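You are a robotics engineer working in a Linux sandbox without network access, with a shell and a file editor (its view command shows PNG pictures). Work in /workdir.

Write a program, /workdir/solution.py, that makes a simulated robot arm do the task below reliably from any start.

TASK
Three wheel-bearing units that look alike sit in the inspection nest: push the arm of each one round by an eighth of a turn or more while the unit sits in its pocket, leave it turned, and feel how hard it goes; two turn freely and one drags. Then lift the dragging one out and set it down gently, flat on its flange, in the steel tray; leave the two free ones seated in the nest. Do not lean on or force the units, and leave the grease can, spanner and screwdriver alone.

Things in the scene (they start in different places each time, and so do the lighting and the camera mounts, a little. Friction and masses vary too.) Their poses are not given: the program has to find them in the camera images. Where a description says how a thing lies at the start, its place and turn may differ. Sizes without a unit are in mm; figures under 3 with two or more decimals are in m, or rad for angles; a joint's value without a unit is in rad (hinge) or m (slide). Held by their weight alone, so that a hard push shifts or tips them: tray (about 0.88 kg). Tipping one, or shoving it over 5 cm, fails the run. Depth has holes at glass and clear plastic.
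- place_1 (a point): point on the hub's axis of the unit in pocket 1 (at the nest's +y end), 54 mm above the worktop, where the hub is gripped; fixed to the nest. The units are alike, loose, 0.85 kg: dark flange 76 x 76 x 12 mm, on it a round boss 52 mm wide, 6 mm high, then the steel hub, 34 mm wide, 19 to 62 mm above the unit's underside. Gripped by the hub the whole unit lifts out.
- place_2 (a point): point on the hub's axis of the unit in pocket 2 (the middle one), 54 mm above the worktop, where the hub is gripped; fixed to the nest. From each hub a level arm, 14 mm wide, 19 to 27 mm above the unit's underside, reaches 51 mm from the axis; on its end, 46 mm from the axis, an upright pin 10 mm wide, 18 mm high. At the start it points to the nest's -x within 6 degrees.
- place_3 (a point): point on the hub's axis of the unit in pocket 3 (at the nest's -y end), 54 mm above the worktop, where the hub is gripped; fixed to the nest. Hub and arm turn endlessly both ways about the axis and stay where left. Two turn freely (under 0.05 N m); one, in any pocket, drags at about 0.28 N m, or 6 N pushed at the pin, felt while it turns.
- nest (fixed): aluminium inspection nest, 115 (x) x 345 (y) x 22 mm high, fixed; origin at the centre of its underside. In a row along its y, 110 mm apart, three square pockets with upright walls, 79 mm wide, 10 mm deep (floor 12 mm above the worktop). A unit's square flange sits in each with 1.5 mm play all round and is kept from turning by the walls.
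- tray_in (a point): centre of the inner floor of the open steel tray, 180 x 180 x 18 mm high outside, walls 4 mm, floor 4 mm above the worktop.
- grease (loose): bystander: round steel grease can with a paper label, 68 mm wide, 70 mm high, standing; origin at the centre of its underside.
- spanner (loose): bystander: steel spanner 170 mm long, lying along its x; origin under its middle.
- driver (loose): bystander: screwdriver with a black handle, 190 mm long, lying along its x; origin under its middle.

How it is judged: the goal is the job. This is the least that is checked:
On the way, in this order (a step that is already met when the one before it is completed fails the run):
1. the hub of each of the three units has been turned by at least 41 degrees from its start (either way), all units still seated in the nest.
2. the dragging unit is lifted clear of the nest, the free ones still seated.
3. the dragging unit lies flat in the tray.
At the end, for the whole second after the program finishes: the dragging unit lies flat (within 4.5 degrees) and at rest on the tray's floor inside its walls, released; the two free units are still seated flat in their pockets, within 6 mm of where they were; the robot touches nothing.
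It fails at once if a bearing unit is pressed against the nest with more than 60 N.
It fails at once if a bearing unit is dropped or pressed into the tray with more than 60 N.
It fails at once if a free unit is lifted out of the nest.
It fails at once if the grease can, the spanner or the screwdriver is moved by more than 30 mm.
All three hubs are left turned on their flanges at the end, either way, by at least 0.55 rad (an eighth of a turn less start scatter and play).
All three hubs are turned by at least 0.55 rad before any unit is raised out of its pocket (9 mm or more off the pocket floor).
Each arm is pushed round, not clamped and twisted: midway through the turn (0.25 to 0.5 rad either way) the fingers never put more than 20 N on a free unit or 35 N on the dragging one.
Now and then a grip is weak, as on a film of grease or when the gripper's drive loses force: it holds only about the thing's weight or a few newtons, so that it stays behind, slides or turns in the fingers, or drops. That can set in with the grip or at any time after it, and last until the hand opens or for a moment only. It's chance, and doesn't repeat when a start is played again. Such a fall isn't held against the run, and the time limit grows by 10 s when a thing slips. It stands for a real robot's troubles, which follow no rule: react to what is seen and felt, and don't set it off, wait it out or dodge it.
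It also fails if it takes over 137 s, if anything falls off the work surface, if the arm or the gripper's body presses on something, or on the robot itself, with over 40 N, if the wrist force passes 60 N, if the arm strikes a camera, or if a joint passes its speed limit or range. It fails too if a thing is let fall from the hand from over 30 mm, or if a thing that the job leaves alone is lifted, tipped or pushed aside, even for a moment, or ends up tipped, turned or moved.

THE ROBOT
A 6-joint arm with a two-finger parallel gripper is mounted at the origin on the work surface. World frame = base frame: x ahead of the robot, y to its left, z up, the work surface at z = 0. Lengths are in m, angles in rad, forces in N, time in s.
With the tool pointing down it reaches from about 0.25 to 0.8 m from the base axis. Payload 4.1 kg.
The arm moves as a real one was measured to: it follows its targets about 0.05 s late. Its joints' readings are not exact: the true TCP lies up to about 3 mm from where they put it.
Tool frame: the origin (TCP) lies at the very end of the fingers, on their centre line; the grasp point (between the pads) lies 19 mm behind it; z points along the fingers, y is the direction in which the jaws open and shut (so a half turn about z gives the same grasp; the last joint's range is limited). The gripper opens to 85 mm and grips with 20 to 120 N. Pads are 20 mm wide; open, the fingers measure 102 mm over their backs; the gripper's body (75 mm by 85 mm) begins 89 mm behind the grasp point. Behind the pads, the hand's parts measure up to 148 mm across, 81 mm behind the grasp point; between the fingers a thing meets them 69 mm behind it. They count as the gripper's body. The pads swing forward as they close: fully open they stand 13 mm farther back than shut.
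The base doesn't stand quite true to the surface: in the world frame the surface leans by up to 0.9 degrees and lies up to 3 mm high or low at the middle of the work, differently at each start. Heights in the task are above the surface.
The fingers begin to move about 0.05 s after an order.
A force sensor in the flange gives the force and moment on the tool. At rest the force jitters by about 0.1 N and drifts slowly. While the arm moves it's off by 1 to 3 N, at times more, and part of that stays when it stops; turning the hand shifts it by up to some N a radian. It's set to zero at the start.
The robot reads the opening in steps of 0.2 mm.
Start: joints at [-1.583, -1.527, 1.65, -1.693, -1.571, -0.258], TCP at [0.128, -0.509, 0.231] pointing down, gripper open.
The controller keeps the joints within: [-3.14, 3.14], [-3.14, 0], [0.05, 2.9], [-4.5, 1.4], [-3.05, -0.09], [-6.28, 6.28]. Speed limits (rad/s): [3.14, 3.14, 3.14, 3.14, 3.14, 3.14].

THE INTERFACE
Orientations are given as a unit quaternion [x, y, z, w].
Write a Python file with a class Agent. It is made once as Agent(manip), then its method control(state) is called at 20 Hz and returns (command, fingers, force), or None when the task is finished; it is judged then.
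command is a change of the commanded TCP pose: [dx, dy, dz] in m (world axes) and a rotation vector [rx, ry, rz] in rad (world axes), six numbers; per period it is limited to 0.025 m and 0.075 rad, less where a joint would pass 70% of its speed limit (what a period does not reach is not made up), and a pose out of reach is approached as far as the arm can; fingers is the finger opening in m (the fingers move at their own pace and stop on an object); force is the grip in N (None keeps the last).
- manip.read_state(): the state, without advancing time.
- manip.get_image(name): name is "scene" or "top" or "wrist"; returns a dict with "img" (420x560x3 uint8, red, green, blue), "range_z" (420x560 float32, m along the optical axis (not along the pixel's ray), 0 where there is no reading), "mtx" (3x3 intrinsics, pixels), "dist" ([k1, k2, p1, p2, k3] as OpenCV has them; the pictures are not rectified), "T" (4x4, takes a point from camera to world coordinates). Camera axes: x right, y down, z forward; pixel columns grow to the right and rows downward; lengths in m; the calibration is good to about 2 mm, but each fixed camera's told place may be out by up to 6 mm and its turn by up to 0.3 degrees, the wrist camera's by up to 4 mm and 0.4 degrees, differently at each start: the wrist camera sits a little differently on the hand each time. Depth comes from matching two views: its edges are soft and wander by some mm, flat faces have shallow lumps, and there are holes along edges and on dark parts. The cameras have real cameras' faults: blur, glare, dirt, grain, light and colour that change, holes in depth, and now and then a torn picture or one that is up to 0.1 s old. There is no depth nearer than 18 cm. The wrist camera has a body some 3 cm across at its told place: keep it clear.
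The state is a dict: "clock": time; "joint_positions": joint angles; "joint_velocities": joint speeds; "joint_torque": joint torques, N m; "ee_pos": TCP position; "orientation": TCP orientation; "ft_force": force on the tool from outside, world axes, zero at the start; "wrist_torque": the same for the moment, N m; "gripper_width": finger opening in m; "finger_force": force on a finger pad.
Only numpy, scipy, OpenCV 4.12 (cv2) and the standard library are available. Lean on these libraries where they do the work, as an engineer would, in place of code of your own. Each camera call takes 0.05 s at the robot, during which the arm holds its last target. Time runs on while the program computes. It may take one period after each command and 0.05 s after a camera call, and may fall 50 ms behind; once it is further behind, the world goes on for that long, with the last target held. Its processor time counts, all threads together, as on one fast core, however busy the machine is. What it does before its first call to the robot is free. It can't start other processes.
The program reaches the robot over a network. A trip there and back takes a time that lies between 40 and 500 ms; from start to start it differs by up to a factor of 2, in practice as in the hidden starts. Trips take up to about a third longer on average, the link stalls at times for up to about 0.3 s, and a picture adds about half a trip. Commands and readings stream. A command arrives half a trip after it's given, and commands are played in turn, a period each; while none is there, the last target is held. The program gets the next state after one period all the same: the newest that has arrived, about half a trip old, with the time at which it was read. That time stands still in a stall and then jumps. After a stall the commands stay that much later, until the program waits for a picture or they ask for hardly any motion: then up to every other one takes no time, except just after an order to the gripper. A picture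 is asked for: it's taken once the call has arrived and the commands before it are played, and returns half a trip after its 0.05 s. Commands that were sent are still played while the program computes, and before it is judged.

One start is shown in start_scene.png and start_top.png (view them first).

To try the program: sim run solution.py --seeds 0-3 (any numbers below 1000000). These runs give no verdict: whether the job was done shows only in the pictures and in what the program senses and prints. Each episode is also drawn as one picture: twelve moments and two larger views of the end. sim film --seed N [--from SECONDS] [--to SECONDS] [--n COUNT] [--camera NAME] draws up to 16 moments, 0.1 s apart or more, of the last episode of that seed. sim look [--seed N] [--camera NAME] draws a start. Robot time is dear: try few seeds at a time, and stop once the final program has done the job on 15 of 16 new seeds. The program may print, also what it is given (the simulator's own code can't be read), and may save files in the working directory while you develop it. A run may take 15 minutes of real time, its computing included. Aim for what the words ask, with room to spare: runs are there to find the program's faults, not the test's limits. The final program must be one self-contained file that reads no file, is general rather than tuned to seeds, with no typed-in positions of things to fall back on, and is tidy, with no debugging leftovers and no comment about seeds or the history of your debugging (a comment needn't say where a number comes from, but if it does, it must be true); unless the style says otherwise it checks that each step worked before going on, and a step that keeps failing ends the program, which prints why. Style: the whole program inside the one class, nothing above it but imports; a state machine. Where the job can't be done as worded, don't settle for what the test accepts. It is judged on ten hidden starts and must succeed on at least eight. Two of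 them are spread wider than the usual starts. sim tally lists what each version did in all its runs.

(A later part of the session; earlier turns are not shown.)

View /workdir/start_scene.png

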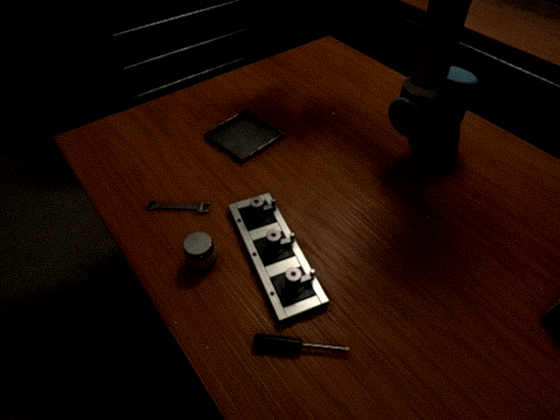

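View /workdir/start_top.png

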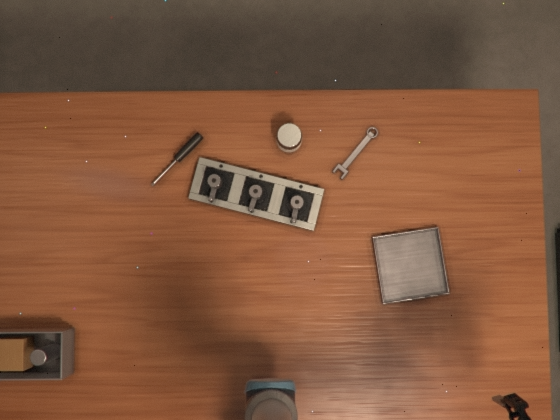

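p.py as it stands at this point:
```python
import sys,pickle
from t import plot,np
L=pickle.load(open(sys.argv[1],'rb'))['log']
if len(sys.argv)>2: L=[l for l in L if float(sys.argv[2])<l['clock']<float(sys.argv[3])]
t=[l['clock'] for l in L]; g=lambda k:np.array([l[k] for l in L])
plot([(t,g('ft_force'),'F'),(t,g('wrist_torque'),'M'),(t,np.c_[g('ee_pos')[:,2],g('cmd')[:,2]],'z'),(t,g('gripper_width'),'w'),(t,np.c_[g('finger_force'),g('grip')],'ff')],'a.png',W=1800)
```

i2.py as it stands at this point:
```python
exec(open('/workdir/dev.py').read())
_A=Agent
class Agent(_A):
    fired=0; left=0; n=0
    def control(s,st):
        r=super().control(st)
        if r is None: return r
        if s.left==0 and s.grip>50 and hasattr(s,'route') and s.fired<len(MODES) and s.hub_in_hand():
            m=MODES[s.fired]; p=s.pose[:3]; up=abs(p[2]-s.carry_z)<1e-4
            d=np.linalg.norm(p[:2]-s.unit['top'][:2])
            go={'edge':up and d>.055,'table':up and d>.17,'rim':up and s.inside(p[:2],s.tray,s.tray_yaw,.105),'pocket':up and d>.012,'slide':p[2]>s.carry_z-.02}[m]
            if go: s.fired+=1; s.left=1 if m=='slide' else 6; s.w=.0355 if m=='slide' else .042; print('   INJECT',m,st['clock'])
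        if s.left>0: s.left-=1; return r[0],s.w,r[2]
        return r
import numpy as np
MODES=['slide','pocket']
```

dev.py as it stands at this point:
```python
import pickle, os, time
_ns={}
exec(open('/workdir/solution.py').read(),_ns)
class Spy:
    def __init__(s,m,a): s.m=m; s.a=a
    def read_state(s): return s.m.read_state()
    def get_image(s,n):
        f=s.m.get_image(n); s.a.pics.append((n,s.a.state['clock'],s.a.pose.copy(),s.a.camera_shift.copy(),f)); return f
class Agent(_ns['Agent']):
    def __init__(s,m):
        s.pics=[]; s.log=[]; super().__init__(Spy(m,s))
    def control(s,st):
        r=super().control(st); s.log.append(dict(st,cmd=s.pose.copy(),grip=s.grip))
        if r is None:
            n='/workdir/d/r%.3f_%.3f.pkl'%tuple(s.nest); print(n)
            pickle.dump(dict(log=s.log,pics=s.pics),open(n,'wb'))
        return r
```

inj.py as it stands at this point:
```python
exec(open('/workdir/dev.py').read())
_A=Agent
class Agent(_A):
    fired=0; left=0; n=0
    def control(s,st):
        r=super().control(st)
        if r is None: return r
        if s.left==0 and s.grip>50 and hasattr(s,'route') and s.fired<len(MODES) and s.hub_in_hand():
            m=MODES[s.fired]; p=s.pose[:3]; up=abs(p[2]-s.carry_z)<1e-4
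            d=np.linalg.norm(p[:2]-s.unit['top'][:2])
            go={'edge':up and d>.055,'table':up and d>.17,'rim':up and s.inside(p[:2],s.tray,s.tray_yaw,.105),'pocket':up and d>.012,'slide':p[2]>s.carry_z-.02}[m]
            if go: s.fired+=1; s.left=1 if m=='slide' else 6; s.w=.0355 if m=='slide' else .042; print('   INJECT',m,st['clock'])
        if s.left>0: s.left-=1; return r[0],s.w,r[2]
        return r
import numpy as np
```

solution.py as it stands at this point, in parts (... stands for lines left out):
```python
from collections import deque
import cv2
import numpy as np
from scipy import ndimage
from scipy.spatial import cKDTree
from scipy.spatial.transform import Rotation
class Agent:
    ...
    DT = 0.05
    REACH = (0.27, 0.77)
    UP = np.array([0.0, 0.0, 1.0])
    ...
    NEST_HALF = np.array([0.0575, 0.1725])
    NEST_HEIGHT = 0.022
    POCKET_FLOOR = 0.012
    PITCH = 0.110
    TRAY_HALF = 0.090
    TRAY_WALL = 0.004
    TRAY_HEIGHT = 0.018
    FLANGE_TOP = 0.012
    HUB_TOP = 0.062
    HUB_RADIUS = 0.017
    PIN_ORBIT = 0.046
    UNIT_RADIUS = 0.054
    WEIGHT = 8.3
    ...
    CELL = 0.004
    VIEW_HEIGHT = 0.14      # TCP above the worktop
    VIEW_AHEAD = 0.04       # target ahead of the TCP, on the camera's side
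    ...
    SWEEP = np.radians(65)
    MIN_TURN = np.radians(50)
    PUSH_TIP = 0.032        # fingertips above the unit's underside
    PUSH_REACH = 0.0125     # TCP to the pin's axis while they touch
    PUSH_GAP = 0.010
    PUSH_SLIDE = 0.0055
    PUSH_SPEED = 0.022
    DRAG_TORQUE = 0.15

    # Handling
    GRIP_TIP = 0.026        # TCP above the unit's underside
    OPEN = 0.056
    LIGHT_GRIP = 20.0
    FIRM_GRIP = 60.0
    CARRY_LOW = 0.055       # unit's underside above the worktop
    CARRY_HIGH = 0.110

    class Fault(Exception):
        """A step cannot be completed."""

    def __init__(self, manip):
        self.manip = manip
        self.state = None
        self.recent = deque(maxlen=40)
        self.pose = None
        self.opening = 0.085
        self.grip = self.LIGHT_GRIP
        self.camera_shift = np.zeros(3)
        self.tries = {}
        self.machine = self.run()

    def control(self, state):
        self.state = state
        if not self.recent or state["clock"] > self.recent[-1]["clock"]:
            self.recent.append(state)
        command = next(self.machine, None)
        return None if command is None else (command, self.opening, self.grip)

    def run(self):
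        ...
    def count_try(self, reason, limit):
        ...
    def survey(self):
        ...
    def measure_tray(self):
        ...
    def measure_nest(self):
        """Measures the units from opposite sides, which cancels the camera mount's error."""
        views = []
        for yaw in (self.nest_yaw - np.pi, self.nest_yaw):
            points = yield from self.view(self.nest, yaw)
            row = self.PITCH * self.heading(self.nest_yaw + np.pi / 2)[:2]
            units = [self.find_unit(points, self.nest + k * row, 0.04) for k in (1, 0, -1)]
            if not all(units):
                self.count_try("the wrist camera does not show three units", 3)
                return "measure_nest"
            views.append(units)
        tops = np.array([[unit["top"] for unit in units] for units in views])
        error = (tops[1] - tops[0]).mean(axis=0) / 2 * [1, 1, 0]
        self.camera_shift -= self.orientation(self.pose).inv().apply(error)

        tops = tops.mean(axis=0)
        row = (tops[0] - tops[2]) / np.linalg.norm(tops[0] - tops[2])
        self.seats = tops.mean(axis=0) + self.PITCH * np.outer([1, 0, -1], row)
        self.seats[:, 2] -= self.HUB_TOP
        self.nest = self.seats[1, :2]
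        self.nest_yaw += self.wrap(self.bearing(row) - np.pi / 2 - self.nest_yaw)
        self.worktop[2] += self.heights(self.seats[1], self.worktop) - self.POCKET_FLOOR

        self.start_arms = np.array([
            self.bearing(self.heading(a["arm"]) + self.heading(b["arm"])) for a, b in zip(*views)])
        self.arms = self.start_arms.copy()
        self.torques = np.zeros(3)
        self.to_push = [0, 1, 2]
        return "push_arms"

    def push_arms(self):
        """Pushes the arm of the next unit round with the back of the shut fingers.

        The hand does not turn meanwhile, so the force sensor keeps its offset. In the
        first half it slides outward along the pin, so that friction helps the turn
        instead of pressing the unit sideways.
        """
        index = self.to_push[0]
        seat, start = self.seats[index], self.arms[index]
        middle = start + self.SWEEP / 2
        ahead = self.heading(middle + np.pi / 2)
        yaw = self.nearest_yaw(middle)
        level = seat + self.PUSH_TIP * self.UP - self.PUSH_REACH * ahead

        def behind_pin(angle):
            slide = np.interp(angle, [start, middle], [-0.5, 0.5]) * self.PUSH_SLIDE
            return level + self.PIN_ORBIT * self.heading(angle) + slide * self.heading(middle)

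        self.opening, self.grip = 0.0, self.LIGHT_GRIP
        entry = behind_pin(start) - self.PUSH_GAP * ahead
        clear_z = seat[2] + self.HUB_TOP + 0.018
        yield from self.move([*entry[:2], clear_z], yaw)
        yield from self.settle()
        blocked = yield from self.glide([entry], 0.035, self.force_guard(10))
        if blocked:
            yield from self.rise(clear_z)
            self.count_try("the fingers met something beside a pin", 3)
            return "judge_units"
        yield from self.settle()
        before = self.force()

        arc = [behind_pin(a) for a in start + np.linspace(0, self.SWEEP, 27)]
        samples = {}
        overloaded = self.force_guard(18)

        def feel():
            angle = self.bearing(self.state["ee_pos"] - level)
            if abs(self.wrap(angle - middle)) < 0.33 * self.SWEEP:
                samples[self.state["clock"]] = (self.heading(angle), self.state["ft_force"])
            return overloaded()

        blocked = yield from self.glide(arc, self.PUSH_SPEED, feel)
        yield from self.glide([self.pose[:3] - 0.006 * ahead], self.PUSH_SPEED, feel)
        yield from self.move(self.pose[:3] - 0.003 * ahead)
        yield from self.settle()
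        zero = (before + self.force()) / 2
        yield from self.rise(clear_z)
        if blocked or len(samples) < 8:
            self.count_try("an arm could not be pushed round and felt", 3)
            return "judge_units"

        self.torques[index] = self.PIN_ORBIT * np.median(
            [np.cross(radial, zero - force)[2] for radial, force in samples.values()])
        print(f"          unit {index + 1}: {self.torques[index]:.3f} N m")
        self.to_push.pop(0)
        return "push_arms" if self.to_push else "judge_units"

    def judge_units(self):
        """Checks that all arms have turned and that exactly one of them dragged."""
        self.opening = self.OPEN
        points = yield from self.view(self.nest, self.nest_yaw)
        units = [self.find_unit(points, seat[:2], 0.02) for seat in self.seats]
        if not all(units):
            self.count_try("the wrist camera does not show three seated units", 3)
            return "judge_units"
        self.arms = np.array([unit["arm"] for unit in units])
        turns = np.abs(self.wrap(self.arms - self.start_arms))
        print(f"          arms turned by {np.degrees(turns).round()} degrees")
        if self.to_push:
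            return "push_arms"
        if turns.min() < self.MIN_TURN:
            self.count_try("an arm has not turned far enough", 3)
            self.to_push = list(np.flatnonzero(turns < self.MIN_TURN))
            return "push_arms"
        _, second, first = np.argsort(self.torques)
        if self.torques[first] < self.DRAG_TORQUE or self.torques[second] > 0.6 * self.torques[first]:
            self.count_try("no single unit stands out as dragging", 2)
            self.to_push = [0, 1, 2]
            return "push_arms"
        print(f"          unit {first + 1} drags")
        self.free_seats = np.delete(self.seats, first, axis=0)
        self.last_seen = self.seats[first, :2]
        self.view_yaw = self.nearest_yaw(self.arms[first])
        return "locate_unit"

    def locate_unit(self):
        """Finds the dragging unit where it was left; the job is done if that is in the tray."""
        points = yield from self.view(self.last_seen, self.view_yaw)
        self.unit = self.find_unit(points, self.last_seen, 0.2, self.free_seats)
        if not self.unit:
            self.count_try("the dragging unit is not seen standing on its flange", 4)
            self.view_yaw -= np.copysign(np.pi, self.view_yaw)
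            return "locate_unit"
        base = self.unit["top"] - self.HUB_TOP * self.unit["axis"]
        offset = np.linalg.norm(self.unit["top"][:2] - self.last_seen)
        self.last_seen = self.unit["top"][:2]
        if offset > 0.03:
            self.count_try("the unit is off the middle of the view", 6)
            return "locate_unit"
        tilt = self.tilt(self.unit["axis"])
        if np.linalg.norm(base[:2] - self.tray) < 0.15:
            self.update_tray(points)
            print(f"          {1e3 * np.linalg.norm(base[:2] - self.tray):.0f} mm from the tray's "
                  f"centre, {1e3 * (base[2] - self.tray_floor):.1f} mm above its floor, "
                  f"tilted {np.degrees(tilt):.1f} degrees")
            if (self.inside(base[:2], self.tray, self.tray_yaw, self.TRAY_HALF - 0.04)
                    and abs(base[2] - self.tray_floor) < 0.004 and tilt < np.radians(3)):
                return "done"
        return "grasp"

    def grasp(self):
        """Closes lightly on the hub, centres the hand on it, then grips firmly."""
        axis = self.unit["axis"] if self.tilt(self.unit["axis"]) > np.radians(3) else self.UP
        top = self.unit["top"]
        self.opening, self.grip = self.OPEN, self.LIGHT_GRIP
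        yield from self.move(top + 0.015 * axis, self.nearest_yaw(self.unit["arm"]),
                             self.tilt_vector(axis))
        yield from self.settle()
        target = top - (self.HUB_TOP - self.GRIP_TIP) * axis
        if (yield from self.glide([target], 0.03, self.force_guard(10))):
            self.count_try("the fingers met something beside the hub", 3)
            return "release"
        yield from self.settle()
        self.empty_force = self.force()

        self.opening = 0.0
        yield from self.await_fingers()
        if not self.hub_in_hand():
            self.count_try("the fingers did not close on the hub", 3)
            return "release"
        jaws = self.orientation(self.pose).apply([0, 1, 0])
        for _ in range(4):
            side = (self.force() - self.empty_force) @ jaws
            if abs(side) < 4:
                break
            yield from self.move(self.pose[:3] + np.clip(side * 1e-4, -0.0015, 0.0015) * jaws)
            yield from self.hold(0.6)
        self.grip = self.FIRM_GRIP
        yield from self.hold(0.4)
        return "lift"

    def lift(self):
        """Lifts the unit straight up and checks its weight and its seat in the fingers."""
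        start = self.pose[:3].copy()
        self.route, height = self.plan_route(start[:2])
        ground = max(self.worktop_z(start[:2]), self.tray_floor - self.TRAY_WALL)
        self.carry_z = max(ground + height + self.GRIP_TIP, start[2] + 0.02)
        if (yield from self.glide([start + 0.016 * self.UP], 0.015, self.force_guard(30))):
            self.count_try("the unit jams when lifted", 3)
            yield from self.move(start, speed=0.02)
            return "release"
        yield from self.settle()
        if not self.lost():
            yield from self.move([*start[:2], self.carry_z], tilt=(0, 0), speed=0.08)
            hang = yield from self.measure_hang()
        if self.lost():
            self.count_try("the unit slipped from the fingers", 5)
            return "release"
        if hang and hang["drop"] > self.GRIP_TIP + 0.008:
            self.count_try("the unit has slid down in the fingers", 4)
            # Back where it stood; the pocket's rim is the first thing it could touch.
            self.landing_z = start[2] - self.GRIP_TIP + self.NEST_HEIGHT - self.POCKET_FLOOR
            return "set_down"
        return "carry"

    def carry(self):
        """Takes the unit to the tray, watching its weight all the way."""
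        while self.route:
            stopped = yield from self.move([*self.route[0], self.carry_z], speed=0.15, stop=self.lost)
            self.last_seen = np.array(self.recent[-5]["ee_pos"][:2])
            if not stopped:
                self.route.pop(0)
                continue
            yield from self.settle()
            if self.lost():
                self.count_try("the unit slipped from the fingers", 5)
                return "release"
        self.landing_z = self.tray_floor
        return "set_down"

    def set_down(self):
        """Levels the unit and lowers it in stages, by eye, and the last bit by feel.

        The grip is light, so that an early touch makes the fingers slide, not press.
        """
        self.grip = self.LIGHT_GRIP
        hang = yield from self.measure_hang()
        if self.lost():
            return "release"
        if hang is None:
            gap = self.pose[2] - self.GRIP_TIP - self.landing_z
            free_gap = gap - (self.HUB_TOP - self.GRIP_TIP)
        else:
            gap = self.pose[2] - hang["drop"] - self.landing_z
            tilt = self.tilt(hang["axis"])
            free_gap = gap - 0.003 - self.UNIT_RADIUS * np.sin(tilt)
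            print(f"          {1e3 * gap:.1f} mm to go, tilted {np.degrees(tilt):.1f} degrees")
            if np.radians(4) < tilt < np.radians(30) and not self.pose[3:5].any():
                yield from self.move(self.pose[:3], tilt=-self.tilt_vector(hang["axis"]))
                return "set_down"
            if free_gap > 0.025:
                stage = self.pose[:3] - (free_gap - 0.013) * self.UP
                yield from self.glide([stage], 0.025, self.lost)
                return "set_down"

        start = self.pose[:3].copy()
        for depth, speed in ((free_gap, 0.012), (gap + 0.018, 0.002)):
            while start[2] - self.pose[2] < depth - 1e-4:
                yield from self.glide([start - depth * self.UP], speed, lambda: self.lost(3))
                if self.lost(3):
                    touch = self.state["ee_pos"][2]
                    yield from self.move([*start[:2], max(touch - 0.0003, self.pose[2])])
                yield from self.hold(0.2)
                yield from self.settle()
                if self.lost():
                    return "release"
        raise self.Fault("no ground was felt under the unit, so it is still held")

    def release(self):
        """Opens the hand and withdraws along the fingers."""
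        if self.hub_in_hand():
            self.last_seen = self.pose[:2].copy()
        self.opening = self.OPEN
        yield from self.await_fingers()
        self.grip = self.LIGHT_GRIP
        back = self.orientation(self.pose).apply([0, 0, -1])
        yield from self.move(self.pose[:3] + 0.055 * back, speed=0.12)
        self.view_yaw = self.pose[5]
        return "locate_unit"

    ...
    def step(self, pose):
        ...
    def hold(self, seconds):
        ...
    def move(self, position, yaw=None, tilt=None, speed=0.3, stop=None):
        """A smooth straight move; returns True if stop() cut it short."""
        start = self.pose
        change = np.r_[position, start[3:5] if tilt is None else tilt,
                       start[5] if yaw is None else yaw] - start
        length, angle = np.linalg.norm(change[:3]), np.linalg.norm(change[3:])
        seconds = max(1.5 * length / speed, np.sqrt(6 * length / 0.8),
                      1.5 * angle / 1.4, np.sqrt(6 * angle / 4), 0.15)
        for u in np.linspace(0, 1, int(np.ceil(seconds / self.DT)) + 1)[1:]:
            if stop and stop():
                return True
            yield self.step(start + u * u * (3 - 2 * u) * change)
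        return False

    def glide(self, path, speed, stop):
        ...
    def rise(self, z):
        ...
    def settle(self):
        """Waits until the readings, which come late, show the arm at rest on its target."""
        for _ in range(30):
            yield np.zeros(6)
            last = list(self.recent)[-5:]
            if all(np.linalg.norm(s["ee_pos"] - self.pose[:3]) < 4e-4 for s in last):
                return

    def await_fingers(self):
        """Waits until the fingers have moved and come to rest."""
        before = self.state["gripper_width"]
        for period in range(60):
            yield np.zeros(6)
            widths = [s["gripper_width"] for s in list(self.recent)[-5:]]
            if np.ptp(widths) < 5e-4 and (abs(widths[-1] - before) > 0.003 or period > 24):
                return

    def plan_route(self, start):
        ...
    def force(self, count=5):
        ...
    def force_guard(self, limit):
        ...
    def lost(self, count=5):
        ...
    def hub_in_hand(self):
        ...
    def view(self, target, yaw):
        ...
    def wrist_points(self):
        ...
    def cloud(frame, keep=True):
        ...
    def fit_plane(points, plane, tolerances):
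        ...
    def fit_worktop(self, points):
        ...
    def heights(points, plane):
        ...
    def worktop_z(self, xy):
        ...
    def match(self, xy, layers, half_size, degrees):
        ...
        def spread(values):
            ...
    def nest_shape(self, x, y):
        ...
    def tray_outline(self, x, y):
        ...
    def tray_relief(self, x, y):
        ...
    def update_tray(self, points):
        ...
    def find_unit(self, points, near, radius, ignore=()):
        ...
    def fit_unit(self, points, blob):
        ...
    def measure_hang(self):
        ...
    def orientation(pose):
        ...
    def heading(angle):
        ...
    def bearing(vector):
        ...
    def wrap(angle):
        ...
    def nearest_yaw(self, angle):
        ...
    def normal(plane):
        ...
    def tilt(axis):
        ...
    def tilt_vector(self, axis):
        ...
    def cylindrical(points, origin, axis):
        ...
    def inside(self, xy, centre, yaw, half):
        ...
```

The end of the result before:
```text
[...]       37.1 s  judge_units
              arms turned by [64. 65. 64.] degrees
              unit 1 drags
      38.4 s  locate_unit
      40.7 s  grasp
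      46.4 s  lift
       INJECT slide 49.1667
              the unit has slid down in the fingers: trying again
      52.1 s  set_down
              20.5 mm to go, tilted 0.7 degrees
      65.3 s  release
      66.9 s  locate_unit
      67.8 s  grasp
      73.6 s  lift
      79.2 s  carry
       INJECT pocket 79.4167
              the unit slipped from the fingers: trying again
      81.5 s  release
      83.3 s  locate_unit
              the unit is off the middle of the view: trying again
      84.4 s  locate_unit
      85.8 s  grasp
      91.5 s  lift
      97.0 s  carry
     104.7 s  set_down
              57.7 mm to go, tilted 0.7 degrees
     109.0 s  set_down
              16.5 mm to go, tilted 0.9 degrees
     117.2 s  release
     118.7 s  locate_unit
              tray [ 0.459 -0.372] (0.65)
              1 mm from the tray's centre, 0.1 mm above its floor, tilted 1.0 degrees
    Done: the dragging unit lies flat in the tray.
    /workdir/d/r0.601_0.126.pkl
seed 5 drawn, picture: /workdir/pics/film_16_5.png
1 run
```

```bash
cd /workdir; python3 p.py d/r0.601_0.126.pkl 44 122; python3 - <<'E'
import pickle,cv2,numpy as np
ims=[]
for n in ('d/r0.496_0.156.pkl','d/r0.601_0.126.pkl'):
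    for nm,t,p,sh,f in pickle.load(open(n,'rb'))['pics'][6:]:
        im=f['img'][...,::-1].copy(); cv2.putText(im,'%.1f'%t,(5,25),0,.8,(0,255,255),2); ims.append(cv2.resize(im,(373,280)))
while len(ims)%5: ims.append(ims[0]*0)
cv2.imwrite('b.png',np.vstack([np.hstack(ims[i:i+5]) for i in range(0,len(ims),5)]))
E
sim tally
```

View /workdir/a.png

View /workdir/b.png

```text
version 1, grab.py: 6 runs, on seeds 0-5; peak wrist force 0 N, highest fall 0 mm, largest shift of a thing to be left alone 0 mm
version 2, g2.py: 3 runs, on seeds 0-2; peak wrist force 4 N, highest fall 0 mm, largest shift of a thing to be left alone 0 mm
version 3, dev.py: 5 runs, on seeds 0-3; peak wrist force 21 N, highest fall 0 mm, largest shift of a thing to be left alone 1 mm
version 4, i1.py: 1 runs, on seeds 4; peak wrist force 13 N, highest fall 25 mm, largest shift of a thing to be left alone 0 mm
version 5, i2.py: 1 runs, on seeds 5; peak wrist force 41 N, highest fall 13 mm, largest shift of a thing to be left alone 0 mm
The program as it stands hasn't run.
```

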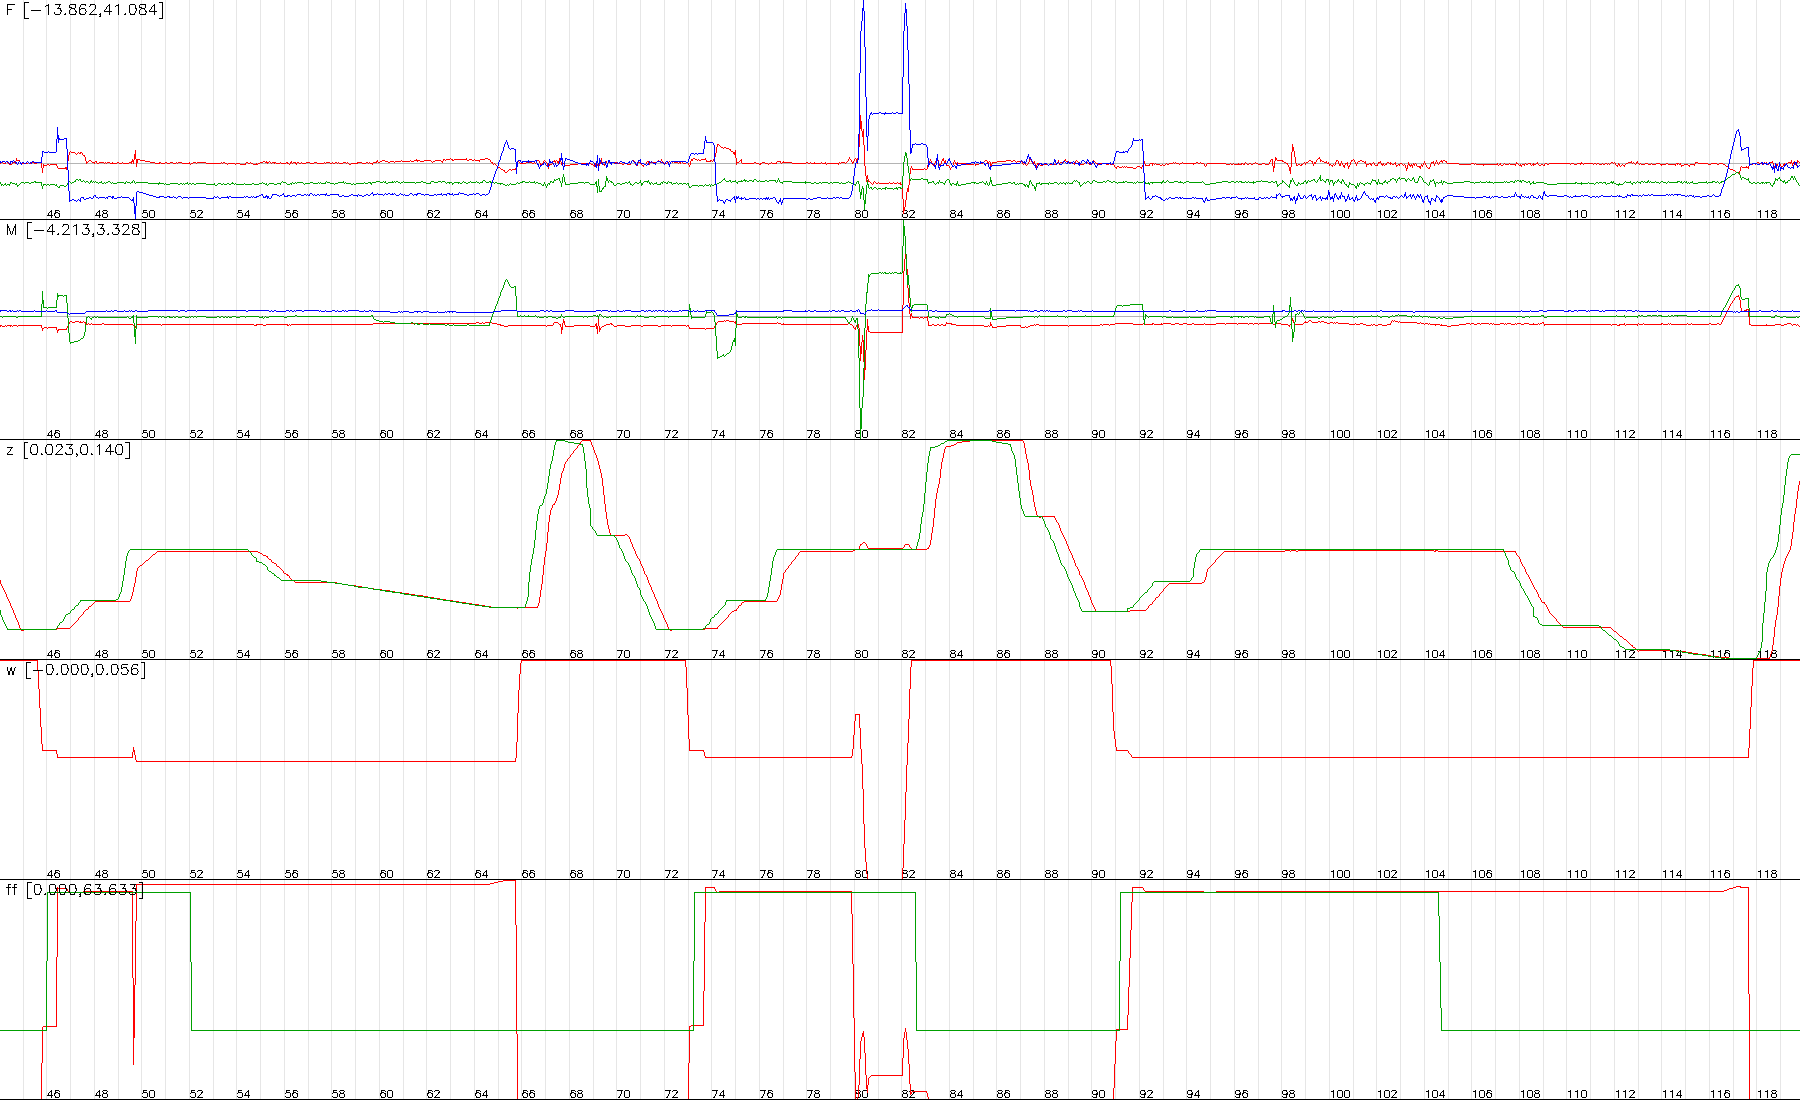

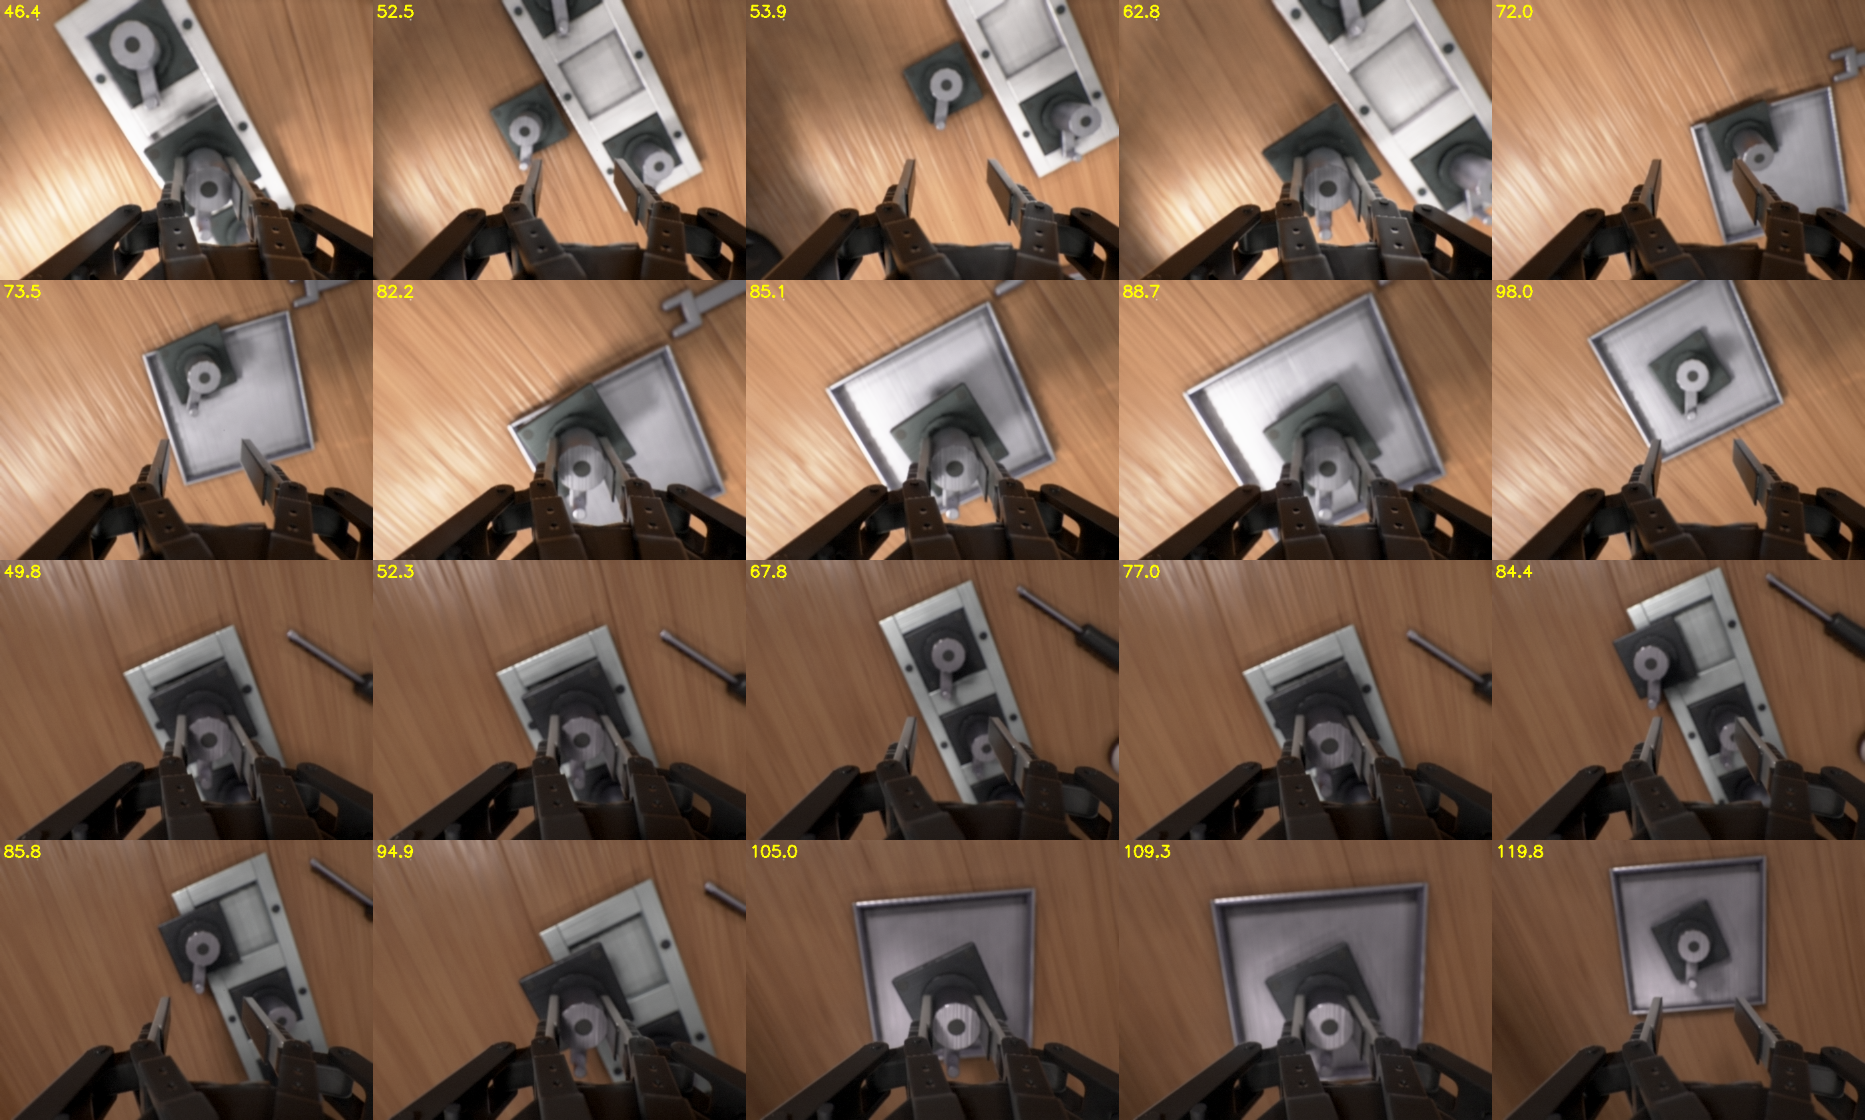

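```bash
cd /workdir; python3 - <<'E'
import pickle,numpy as np
for n in ('d/r0.601_0.126.pkl','d/r0.496_0.156.pkl'):
  L=pickle.load(open(n,'rb'))['log']
  print([((l['ee_pos']-l['cmd'][:3])*1e3).round(2) for l in L if abs(l['clock']-(96.8 if '601' in n else 48))<.03])
s=open('solution.py').read()
def rep(a,b):
    global s
    assert s.count(a)==1,a
    s=s.replace(a,b)
rep('''    LIGHT_GRIP = 20.0
    FIRM_GRIP = 60.0
    CARRY_LOW = 0.055       # unit's underside above the worktop
''','''    CLOSED = 0.022          # less than the hub, but the fingers don't snap shut if it drops
    GRIP = 20.0             # light, so that the fingers slide rather than force a unit
    CARRY_LOW = 0.064       # unit's underside above the worktop
''')
rep("        self.grip = self.LIGHT_GRIP\n        self.camera_shift","        self.camera_shift")
rep("self.opening, self.grip)","self.opening, self.GRIP)")
rep("self.opening, self.grip = 0.0, self.LIGHT_GRIP","self.opening = 0.0")
rep("self.opening, self.grip = self.OPEN, self.LIGHT_GRIP","self.opening = self.OPEN")
rep("Closes lightly on the hub, centres the hand on it, then grips firmly.","Closes on the hub and shifts the hand until it no longer pushes it sideways.")
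rep('''        self.opening = 0.0
        yield from self.await_fingers()''','''        self.opening = self.CLOSED
        yield from self.await_fingers()''')
rep('''        self.grip = self.FIRM_GRIP
        yield from self.hold(0.4)
''','')
rep('''last bit by feel.

        The grip is light, so that an early touch makes the fingers slide, not press.
        """
        self.grip = self.LIGHT_GRIP
''','''last bit by feel."""
''')
rep("        self.grip = self.LIGHT_GRIP\n","")
rep('np.array(self.recent[-5]["ee_pos"][:2])','np.array(self.state["ee_pos"][:2])')
rep('''        if not self.lost():
            yield from self.move([*start''','''        hang = None
        if not self.lost():
            yield from self.move([*start''')
rep('''            last = list(self.recent)[-5:]
            if all(np.linalg.norm(s["ee_pos"] - self.pose[:3]) < 4e-4 for s in last):
''','''            last = np.array([s["ee_pos"] for s in self.recent])[-5:]
            if np.ptp(last, axis=0).max() < 2e-4 and np.linalg.norm(last[-1] - self.pose[:3]) < 0.002:
''')
rep("deque(maxlen=40)","deque(maxlen=5)")
rep("for s in self.recent])[-5:]","for s in self.recent])")
rep("for s in list(self.recent)[-5:]]","for s in self.recent]")
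open('solution.py','w').write(s)
E
sed -i 's/grip=s.grip/grip=s.GRIP/' dev.py
sed -i "s/s.grip>50 and/s.opening==s.CLOSED and/" inj.py
(cat inj.py; echo "MODES=['pocket','table']") > i2.py
sim run i2.py --seeds 6;  python3 p.py $(ls -t d/r*|head -1) 35 140; sim run dev.py --seeds 7-9 | grep -v ' s  [a-z_]*$'
```

View /workdir/a.png

```text
[array([-0.62, -0.09, -0.84]), array([-0.6 , -0.07, -0.83])]
[array([-0.58, -0.05, -0.66]), array([-0.61, -0.04, -0.69])]
seed 6: ran (102.43 s, 0.41 s of it while the program computed)
  peaks (forces smoothed over 0.04 s; joint_speed as a share of its limit): {'wrist_N': 9.91, 'joint_speed': 0.44}
  printed:
       0.0 s  survey
              nest [0.618 0.177] (0.80), tray [ 0.49  -0.255] (0.79)
       0.0 s  measure_tray
              tray [ 0.49  -0.249] (0.87)
       3.5 s  measure_nest
      11.3 s  push_arms
              unit 1: 0.281 N m
      21.2 s  push_arms
              unit 2: 0.058 N m
      30.0 s  push_arms
              unit 3: 0.041 N m
      38.6 s  judge_units
              arms turned by [64. 65. 65.] degrees
              unit 1 drags
      40.0 s  locate_unit
      42.3 s  grasp
      48.4 s  lift
      52.2 s  carry
       INJECT pocket 52.4833
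              the unit slipped from the fingers: trying again
      53.9 s  release
      55.6 s  locate_unit
      56.7 s  grasp
      62.6 s  lift
      66.5 s  carry
       INJECT table 68.875
              the unit slipped from the fingers: trying again
      70.8 s  release
      72.6 s  locate_unit
      73.5 s  grasp
      79.6 s  lift
      83.8 s  carry
      87.8 s  set_down
              60.6 mm to go, tilted 0.8 degrees
      90.8 s  set_down
              16.8 mm to go, tilted 0.8 degrees
      97.1 s  release
      98.9 s  locate_unit
              tray [ 0.486 -0.249] (0.65)
              3 mm from the tray's centre, -0.2 mm above its floor, tilted 1.1 degrees
    Done: the dragging unit lies flat in the tray.
    /workdir/d/r0.620_0.171.pkl
seed 6 drawn, picture: /workdir/pics/film_17_6.png
1 run
seed 7: ran (68.25 s, 0.38 s of it while the program computed)
  peaks (forces smoothed over 0.04 s; joint_speed as a share of its limit): {'wrist_N': 9.13, 'joint_speed': 0.51}
  printed:
              nest [0.482 0.238] (0.93), tray [ 0.57  -0.306] (0.77)
              tray [ 0.57  -0.305] (0.86)
              unit 1: 0.030 N m
              unit 2: 0.052 N m
              unit 3: 0.286 N m
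              arms turned by [65. 65. 62.] degrees
              unit 3 drags
              64.3 mm to go, tilted 0.5 degrees
              16.4 mm to go, tilted 0.4 degrees
              tray [ 0.566 -0.305] (0.65)
              4 mm from the tray's centre, 0.5 mm above its floor, tilted 0.6 degrees
    Done: the dragging unit lies flat in the tray.
    /workdir/d/r0.482_0.239.pkl
seed 8: ran (68.95 s, 0.6 s of it while the program computed)
  peaks (forces smoothed over 0.04 s; joint_speed as a share of its limit): {'wrist_N': 9.09, 'joint_speed': 0.44}
  printed:
              nest [0.488 0.159] (0.92), tray [ 0.532 -0.205] (0.77)
              tray [ 0.532 -0.202] (0.88)
              unit 1: 0.030 N m
              unit 2: 0.278 N m
              unit 3: 0.046 N m
              arms turned by [66. 62. 63.] degrees
              unit 2 drags
              58.9 mm to go, tilted 0.4 degrees
              16.3 mm to go, tilted 0.5 degrees
              tray [ 0.528 -0.206] (0.64)
              6 mm from the tray's centre, -0.3 mm above its floor, tilted 0.4 degrees
    Done: the dragging unit lies flat in the tray.
    /workdir/d/r0.485_0.158.pkl
seed 9: ran (65.58 s, 0.42 s of it while the program computed)
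  peaks (forces smoothed over 0.04 s; joint_speed as a share of its limit): {'wrist_N': 9.08, 'joint_speed': 0.44}
  printed:
              nest [ 0.631 -0.01 ] (0.78), tray [ 0.479 -0.206] (0.77)
              tray [ 0.471 -0.206] (0.88)
              unit 1: 0.294 N m
              unit 2: 0.038 N m
              unit 3: 0.060 N m
              arms turned by [63. 65. 64.] degrees
              unit 1 drags
              59.0 mm to go, tilted 0.7 degrees
              16.6 mm to go, tilted 0.7 degrees
              tray [ 0.471 -0.206] (0.63)
              1 mm from the tray's centre, -0.1 mm above its floor, tilted 0.6 degrees
    Done: the dragging unit lies flat in the tray.
    /workdir/d/r0.626_-0.013.pkl
seed 7 drawn, picture: /workdir/pics/film_20_7.png
seed 8 drawn, picture: /workdir/pics/film_20_8.png
seed 9 drawn, picture: /workdir/pics/film_20_9.png
3 run
```

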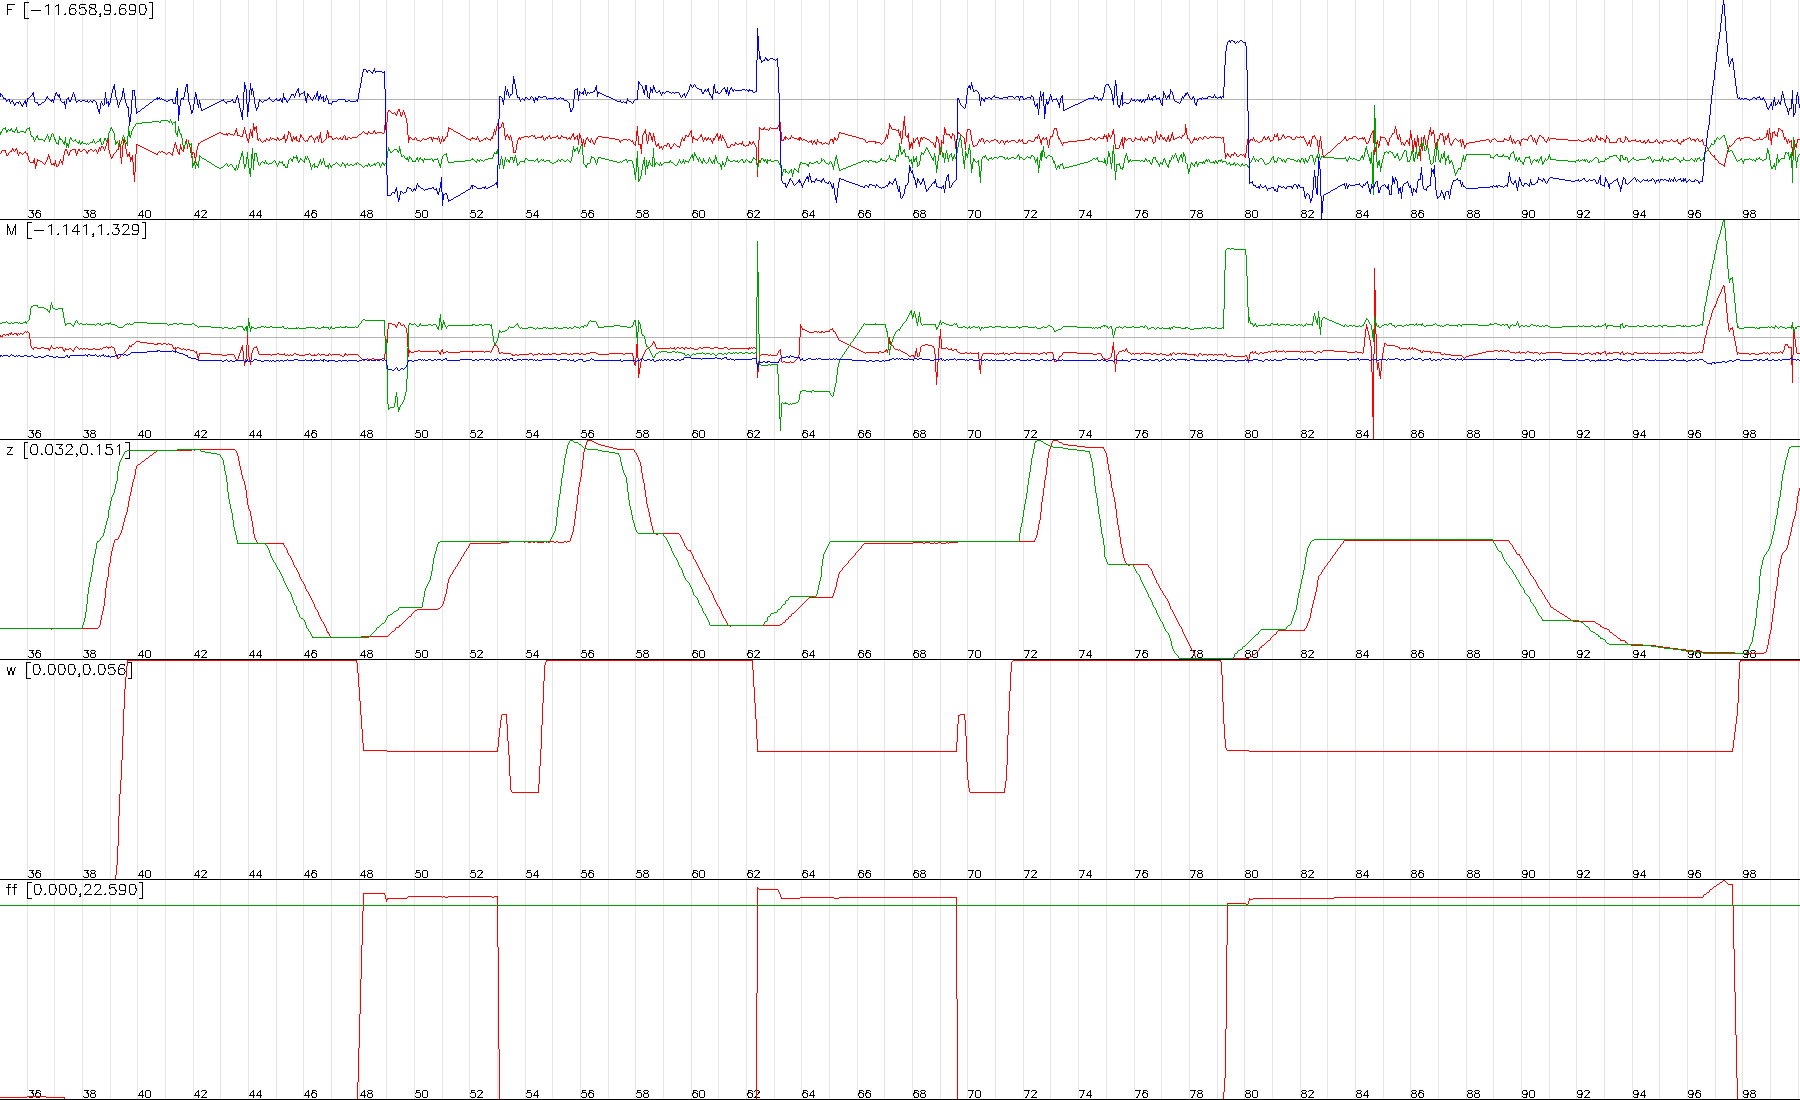

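```bash
cd /workdir; python3 - <<'E'
s=open('solution.py').read()
def rep(a,b):
    global s
    assert s.count(a)==1,a
    s=s.replace(a,b)
rep('''                return "done"
''','''                return "done"
            self.count_try("the unit does not lie flat inside the tray", 4)
''')
rep('''        seconds = max(1.5 * length / speed, np.sqrt(6 * length / 0.8),
                      1.5 * angle / 1.4, np.sqrt(6 * angle / 4), 0.15)
''','''        # The last joint makes up for the base's swing as well as turning the hand.
        swing = length / min(np.linalg.norm(start[:2]), np.linalg.norm(position[:2]))
        seconds = max(1.5 * length / speed, np.sqrt(6 * length / 0.8), 1.5 * angle / 1.4,
                      np.sqrt(6 * angle / 4), 1.5 * (angle + swing) / 1.9, 0.15)
''')
rep('''        for _ in range(30):
''','''        for _ in range(60):
''')
rep('''< 0.002:
                return
''','''< 0.002:
                return
        self.count_try("the arm did not reach its target", 4)
        self.pose = np.r_[self.state["ee_pos"], self.pose[3:]]
''')
open('solution.py','w').write(s)
E
python3 - <<'E'
import pickle,glob,os,numpy as np
from solution import Agent
class M:
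    def get_image(s,n): return s.f
for n in sorted(glob.glob('d/r*'),key=os.path.getmtime)[-4:]:
    o=[]
    for nm,t,p,sh,f in pickle.load(open(n,'rb'))['pics'][6:]:
        m=M(); m.f=f; a=Agent(m); a.pose=p; a.camera_shift=sh; a.settle=lambda:iter(())
        g=a.measure_hang()
        try:
            while 1: next(g)
        except StopIteration as e:
            if e.value: o.append((round(t),round(float(e.value['drop'])*1e3,1)))
    print(o,(sh*1e3).round(1))
E
sim run solution.py --seeds 100-107 | grep -v ' s  [a-z_]*$'
```

```text
[(51, 27.0), (65, 26.7), (83, 26.7), (88, 26.8), (91, 26.8)] [0.2 0.6 0. ]
[(48, 26.2), (56, 26.5), (59, 26.6)] [0.5 2.5 0. ]
[(49, 27.0), (55, 27.1), (58, 27.2)] [0.9 2.3 0. ]
[(47, 27.2), (52, 27.0), (55, 27.0)] [-0.7 -0.3 -0. ]
seed 100: ran (68.06 s, 0.63 s of it while the program computed)
  peaks (forces smoothed over 0.04 s; joint_speed as a share of its limit): {'wrist_N': 9.63, 'joint_speed': 0.44}
  printed:
              nest [0.597 0.094] (0.82), tray [ 0.393 -0.318] (0.77)
              tray [ 0.393 -0.304] (0.86)
              unit 1: 0.033 N m
              unit 2: 0.296 N m
              unit 3: 0.050 N m
              arms turned by [65. 64. 63.] degrees
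              unit 2 drags
              59.2 mm to go, tilted 0.7 degrees
              16.7 mm to go, tilted 0.7 degrees
              tray [ 0.393 -0.306] (0.65)
              3 mm from the tray's centre, 0.1 mm above its floor, tilted 0.6 degrees
    Done: the dragging unit lies flat in the tray.
seed 101: ran (65.3 s, 0.55 s of it while the program computed)
  peaks (forces smoothed over 0.04 s; joint_speed as a share of its limit): {'wrist_N': 9.16, 'joint_speed': 0.5}
  printed:
              nest [ 0.556 -0.001] (0.90), tray [ 0.44  -0.449] (0.72)
              tray [ 0.44  -0.441] (0.89)
              unit 1: 0.040 N m
              unit 2: 0.049 N m
              unit 3: 0.291 N m
              arms turned by [65. 65. 62.] degrees
              unit 3 drags
              58.7 mm to go, tilted 0.2 degrees
              16.3 mm to go, tilted 0.3 degrees
              tray [ 0.436 -0.442] (0.65)
              4 mm from the tray's centre, -0.1 mm above its floor, tilted 0.6 degrees
    Done: the dragging unit lies flat in the tray.
seed 102: ran (67.82 s, 0.46 s of it while the program computed)
  peaks (forces smoothed over 0.04 s; joint_speed as a share of its limit): {'wrist_N': 9.31, 'joint_speed': 0.51}
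  printed:
              nest [0.534 0.171] (0.92), tray [ 0.47  -0.413] (0.74)
              tray [ 0.46 -0.42] (0.86)
              unit 1: 0.045 N m
              unit 2: 0.055 N m
              unit 3: 0.304 N m
              arms turned by [65. 64. 63.] degrees
              unit 3 drags
              62.7 mm to go, tilted 0.3 degrees
              16.3 mm to go, tilted 0.4 degrees
              tray [ 0.46  -0.419] (0.64)
              1 mm from the tray's centre, 0.1 mm above its floor, tilted 0.4 degrees
    Done: the dragging unit lies flat in the tray.
seed 103: ran (71.81 s, 0.49 s of it while the program computed)
  peaks (forces smoothed over 0.04 s; joint_speed as a share of its limit): {'wrist_N': 10.16, 'joint_speed': 0.44}
  printed:
              nest [0.56  0.119] (0.92), tray [ 0.488 -0.221] (0.79)
              tray [ 0.484 -0.228] (0.87)
              unit 1: 0.295 N m
              unit 2: 0.060 N m
              unit 3: 0.032 N m
              arms turned by [64. 66. 65.] degrees
              unit 1 drags
              60.9 mm to go, tilted 0.1 degrees
              16.2 mm to go, tilted 0.1 degrees
              tray [ 0.484 -0.232] (0.65)
              4 mm from the tray's centre, 0.1 mm above its floor, tilted 0.2 degrees
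    Done: the dragging unit lies flat in the tray.
seed 104: ran (72.1 s, 0.33 s of it while the program computed)
  peaks (forces smoothed over 0.04 s; joint_speed as a share of its limit): {'wrist_N': 9.29, 'joint_speed': 0.43}
  printed:
              nest [0.492 0.105] (0.93), tray [ 0.616 -0.339] (0.79)
              tray [ 0.624 -0.338] (0.86)
              unit 1: 0.292 N m
              unit 2: 0.068 N m
              unit 3: 0.030 N m
              arms turned by [63. 64. 65.] degrees
              unit 1 drags
              62.5 mm to go, tilted 0.5 degrees
              16.4 mm to go, tilted 0.6 degrees
              tray [ 0.621 -0.342] (0.64)
              6 mm from the tray's centre, 0.0 mm above its floor, tilted 0.6 degrees
    Done: the dragging unit lies flat in the tray.
seed 105: ran (66.33 s, 0.28 s of it while the program computed)
  peaks (forces smoothed over 0.04 s; joint_speed as a share of its limit): {'wrist_N': 9.27, 'joint_speed': 0.51}
  printed:
              nest [0.468 0.116] (0.93), tray [ 0.556 -0.356] (0.80)
              tray [ 0.544 -0.367] (0.83)
              unit 1: 0.053 N m
              unit 2: 0.023 N m
              unit 3: 0.297 N m
              arms turned by [64. 65. 62.] degrees
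              unit 3 drags
              58.8 mm to go, tilted 0.6 degrees
              16.6 mm to go, tilted 0.6 degrees
              tray [ 0.544 -0.367] (0.67)
              1 mm from the tray's centre, -0.1 mm above its floor, tilted 0.5 degrees
    Done: the dragging unit lies flat in the tray.
seed 106: ran (72.72 s, 0.38 s of it while the program computed)
  peaks (forces smoothed over 0.04 s; joint_speed as a share of its limit): {'wrist_N': 9.07, 'joint_speed': 0.48}
  printed:
              nest [0.612 0.123] (0.75), tray [ 0.556 -0.433] (0.81)
              tray [ 0.55  -0.426] (0.86)
              unit 1: 0.039 N m
              unit 2: 0.053 N m
              unit 3: 0.298 N m
              arms turned by [65. 65. 62.] degrees
              unit 3 drags
              62.8 mm to go, tilted 0.7 degrees
              16.6 mm to go, tilted 0.9 degrees
              tray [ 0.55  -0.425] (0.65)
              0 mm from the tray's centre, 0.0 mm above its floor, tilted 0.8 degrees
    Done: the dragging unit lies flat in the tray.
seed 107: ran (64.48 s, 0.4 s of it while the program computed)
  peaks (forces smoothed over 0.04 s; joint_speed as a share of its limit): {'wrist_N': 9.74, 'joint_speed': 0.47}
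  printed:
              nest [0.58  0.023] (0.72), tray [ 0.488 -0.297] (0.75)
              tray [ 0.486 -0.291] (0.88)
              unit 1: 0.047 N m
              unit 2: 0.289 N m
              unit 3: 0.045 N m
              arms turned by [65. 63. 65.] degrees
              unit 2 drags
              58.9 mm to go, tilted 0.6 degrees
              16.6 mm to go, tilted 0.6 degrees
              tray [ 0.482 -0.29 ] (0.66)
              3 mm from the tray's centre, -0.4 mm above its floor, tilted 0.4 degrees
    Done: the dragging unit lies flat in the tray.
seed 100 drawn, picture: /workdir/pics/film_28_100.png
seed 101 drawn, picture: /workdir/pics/film_28_101.png
seed 102 drawn, picture: /workdir/pics/film_28_102.png
seed 103 drawn, picture: /workdir/pics/film_28_103.png
seed 104 drawn, picture: /workdir/pics/film_28_104.png
seed 105 drawn, picture: /workdir/pics/film_28_105.png
seed 106 drawn, picture: /workdir/pics/film_28_106.png
seed 107 drawn, picture: /workdir/pics/film_28_107.png
8 run
```

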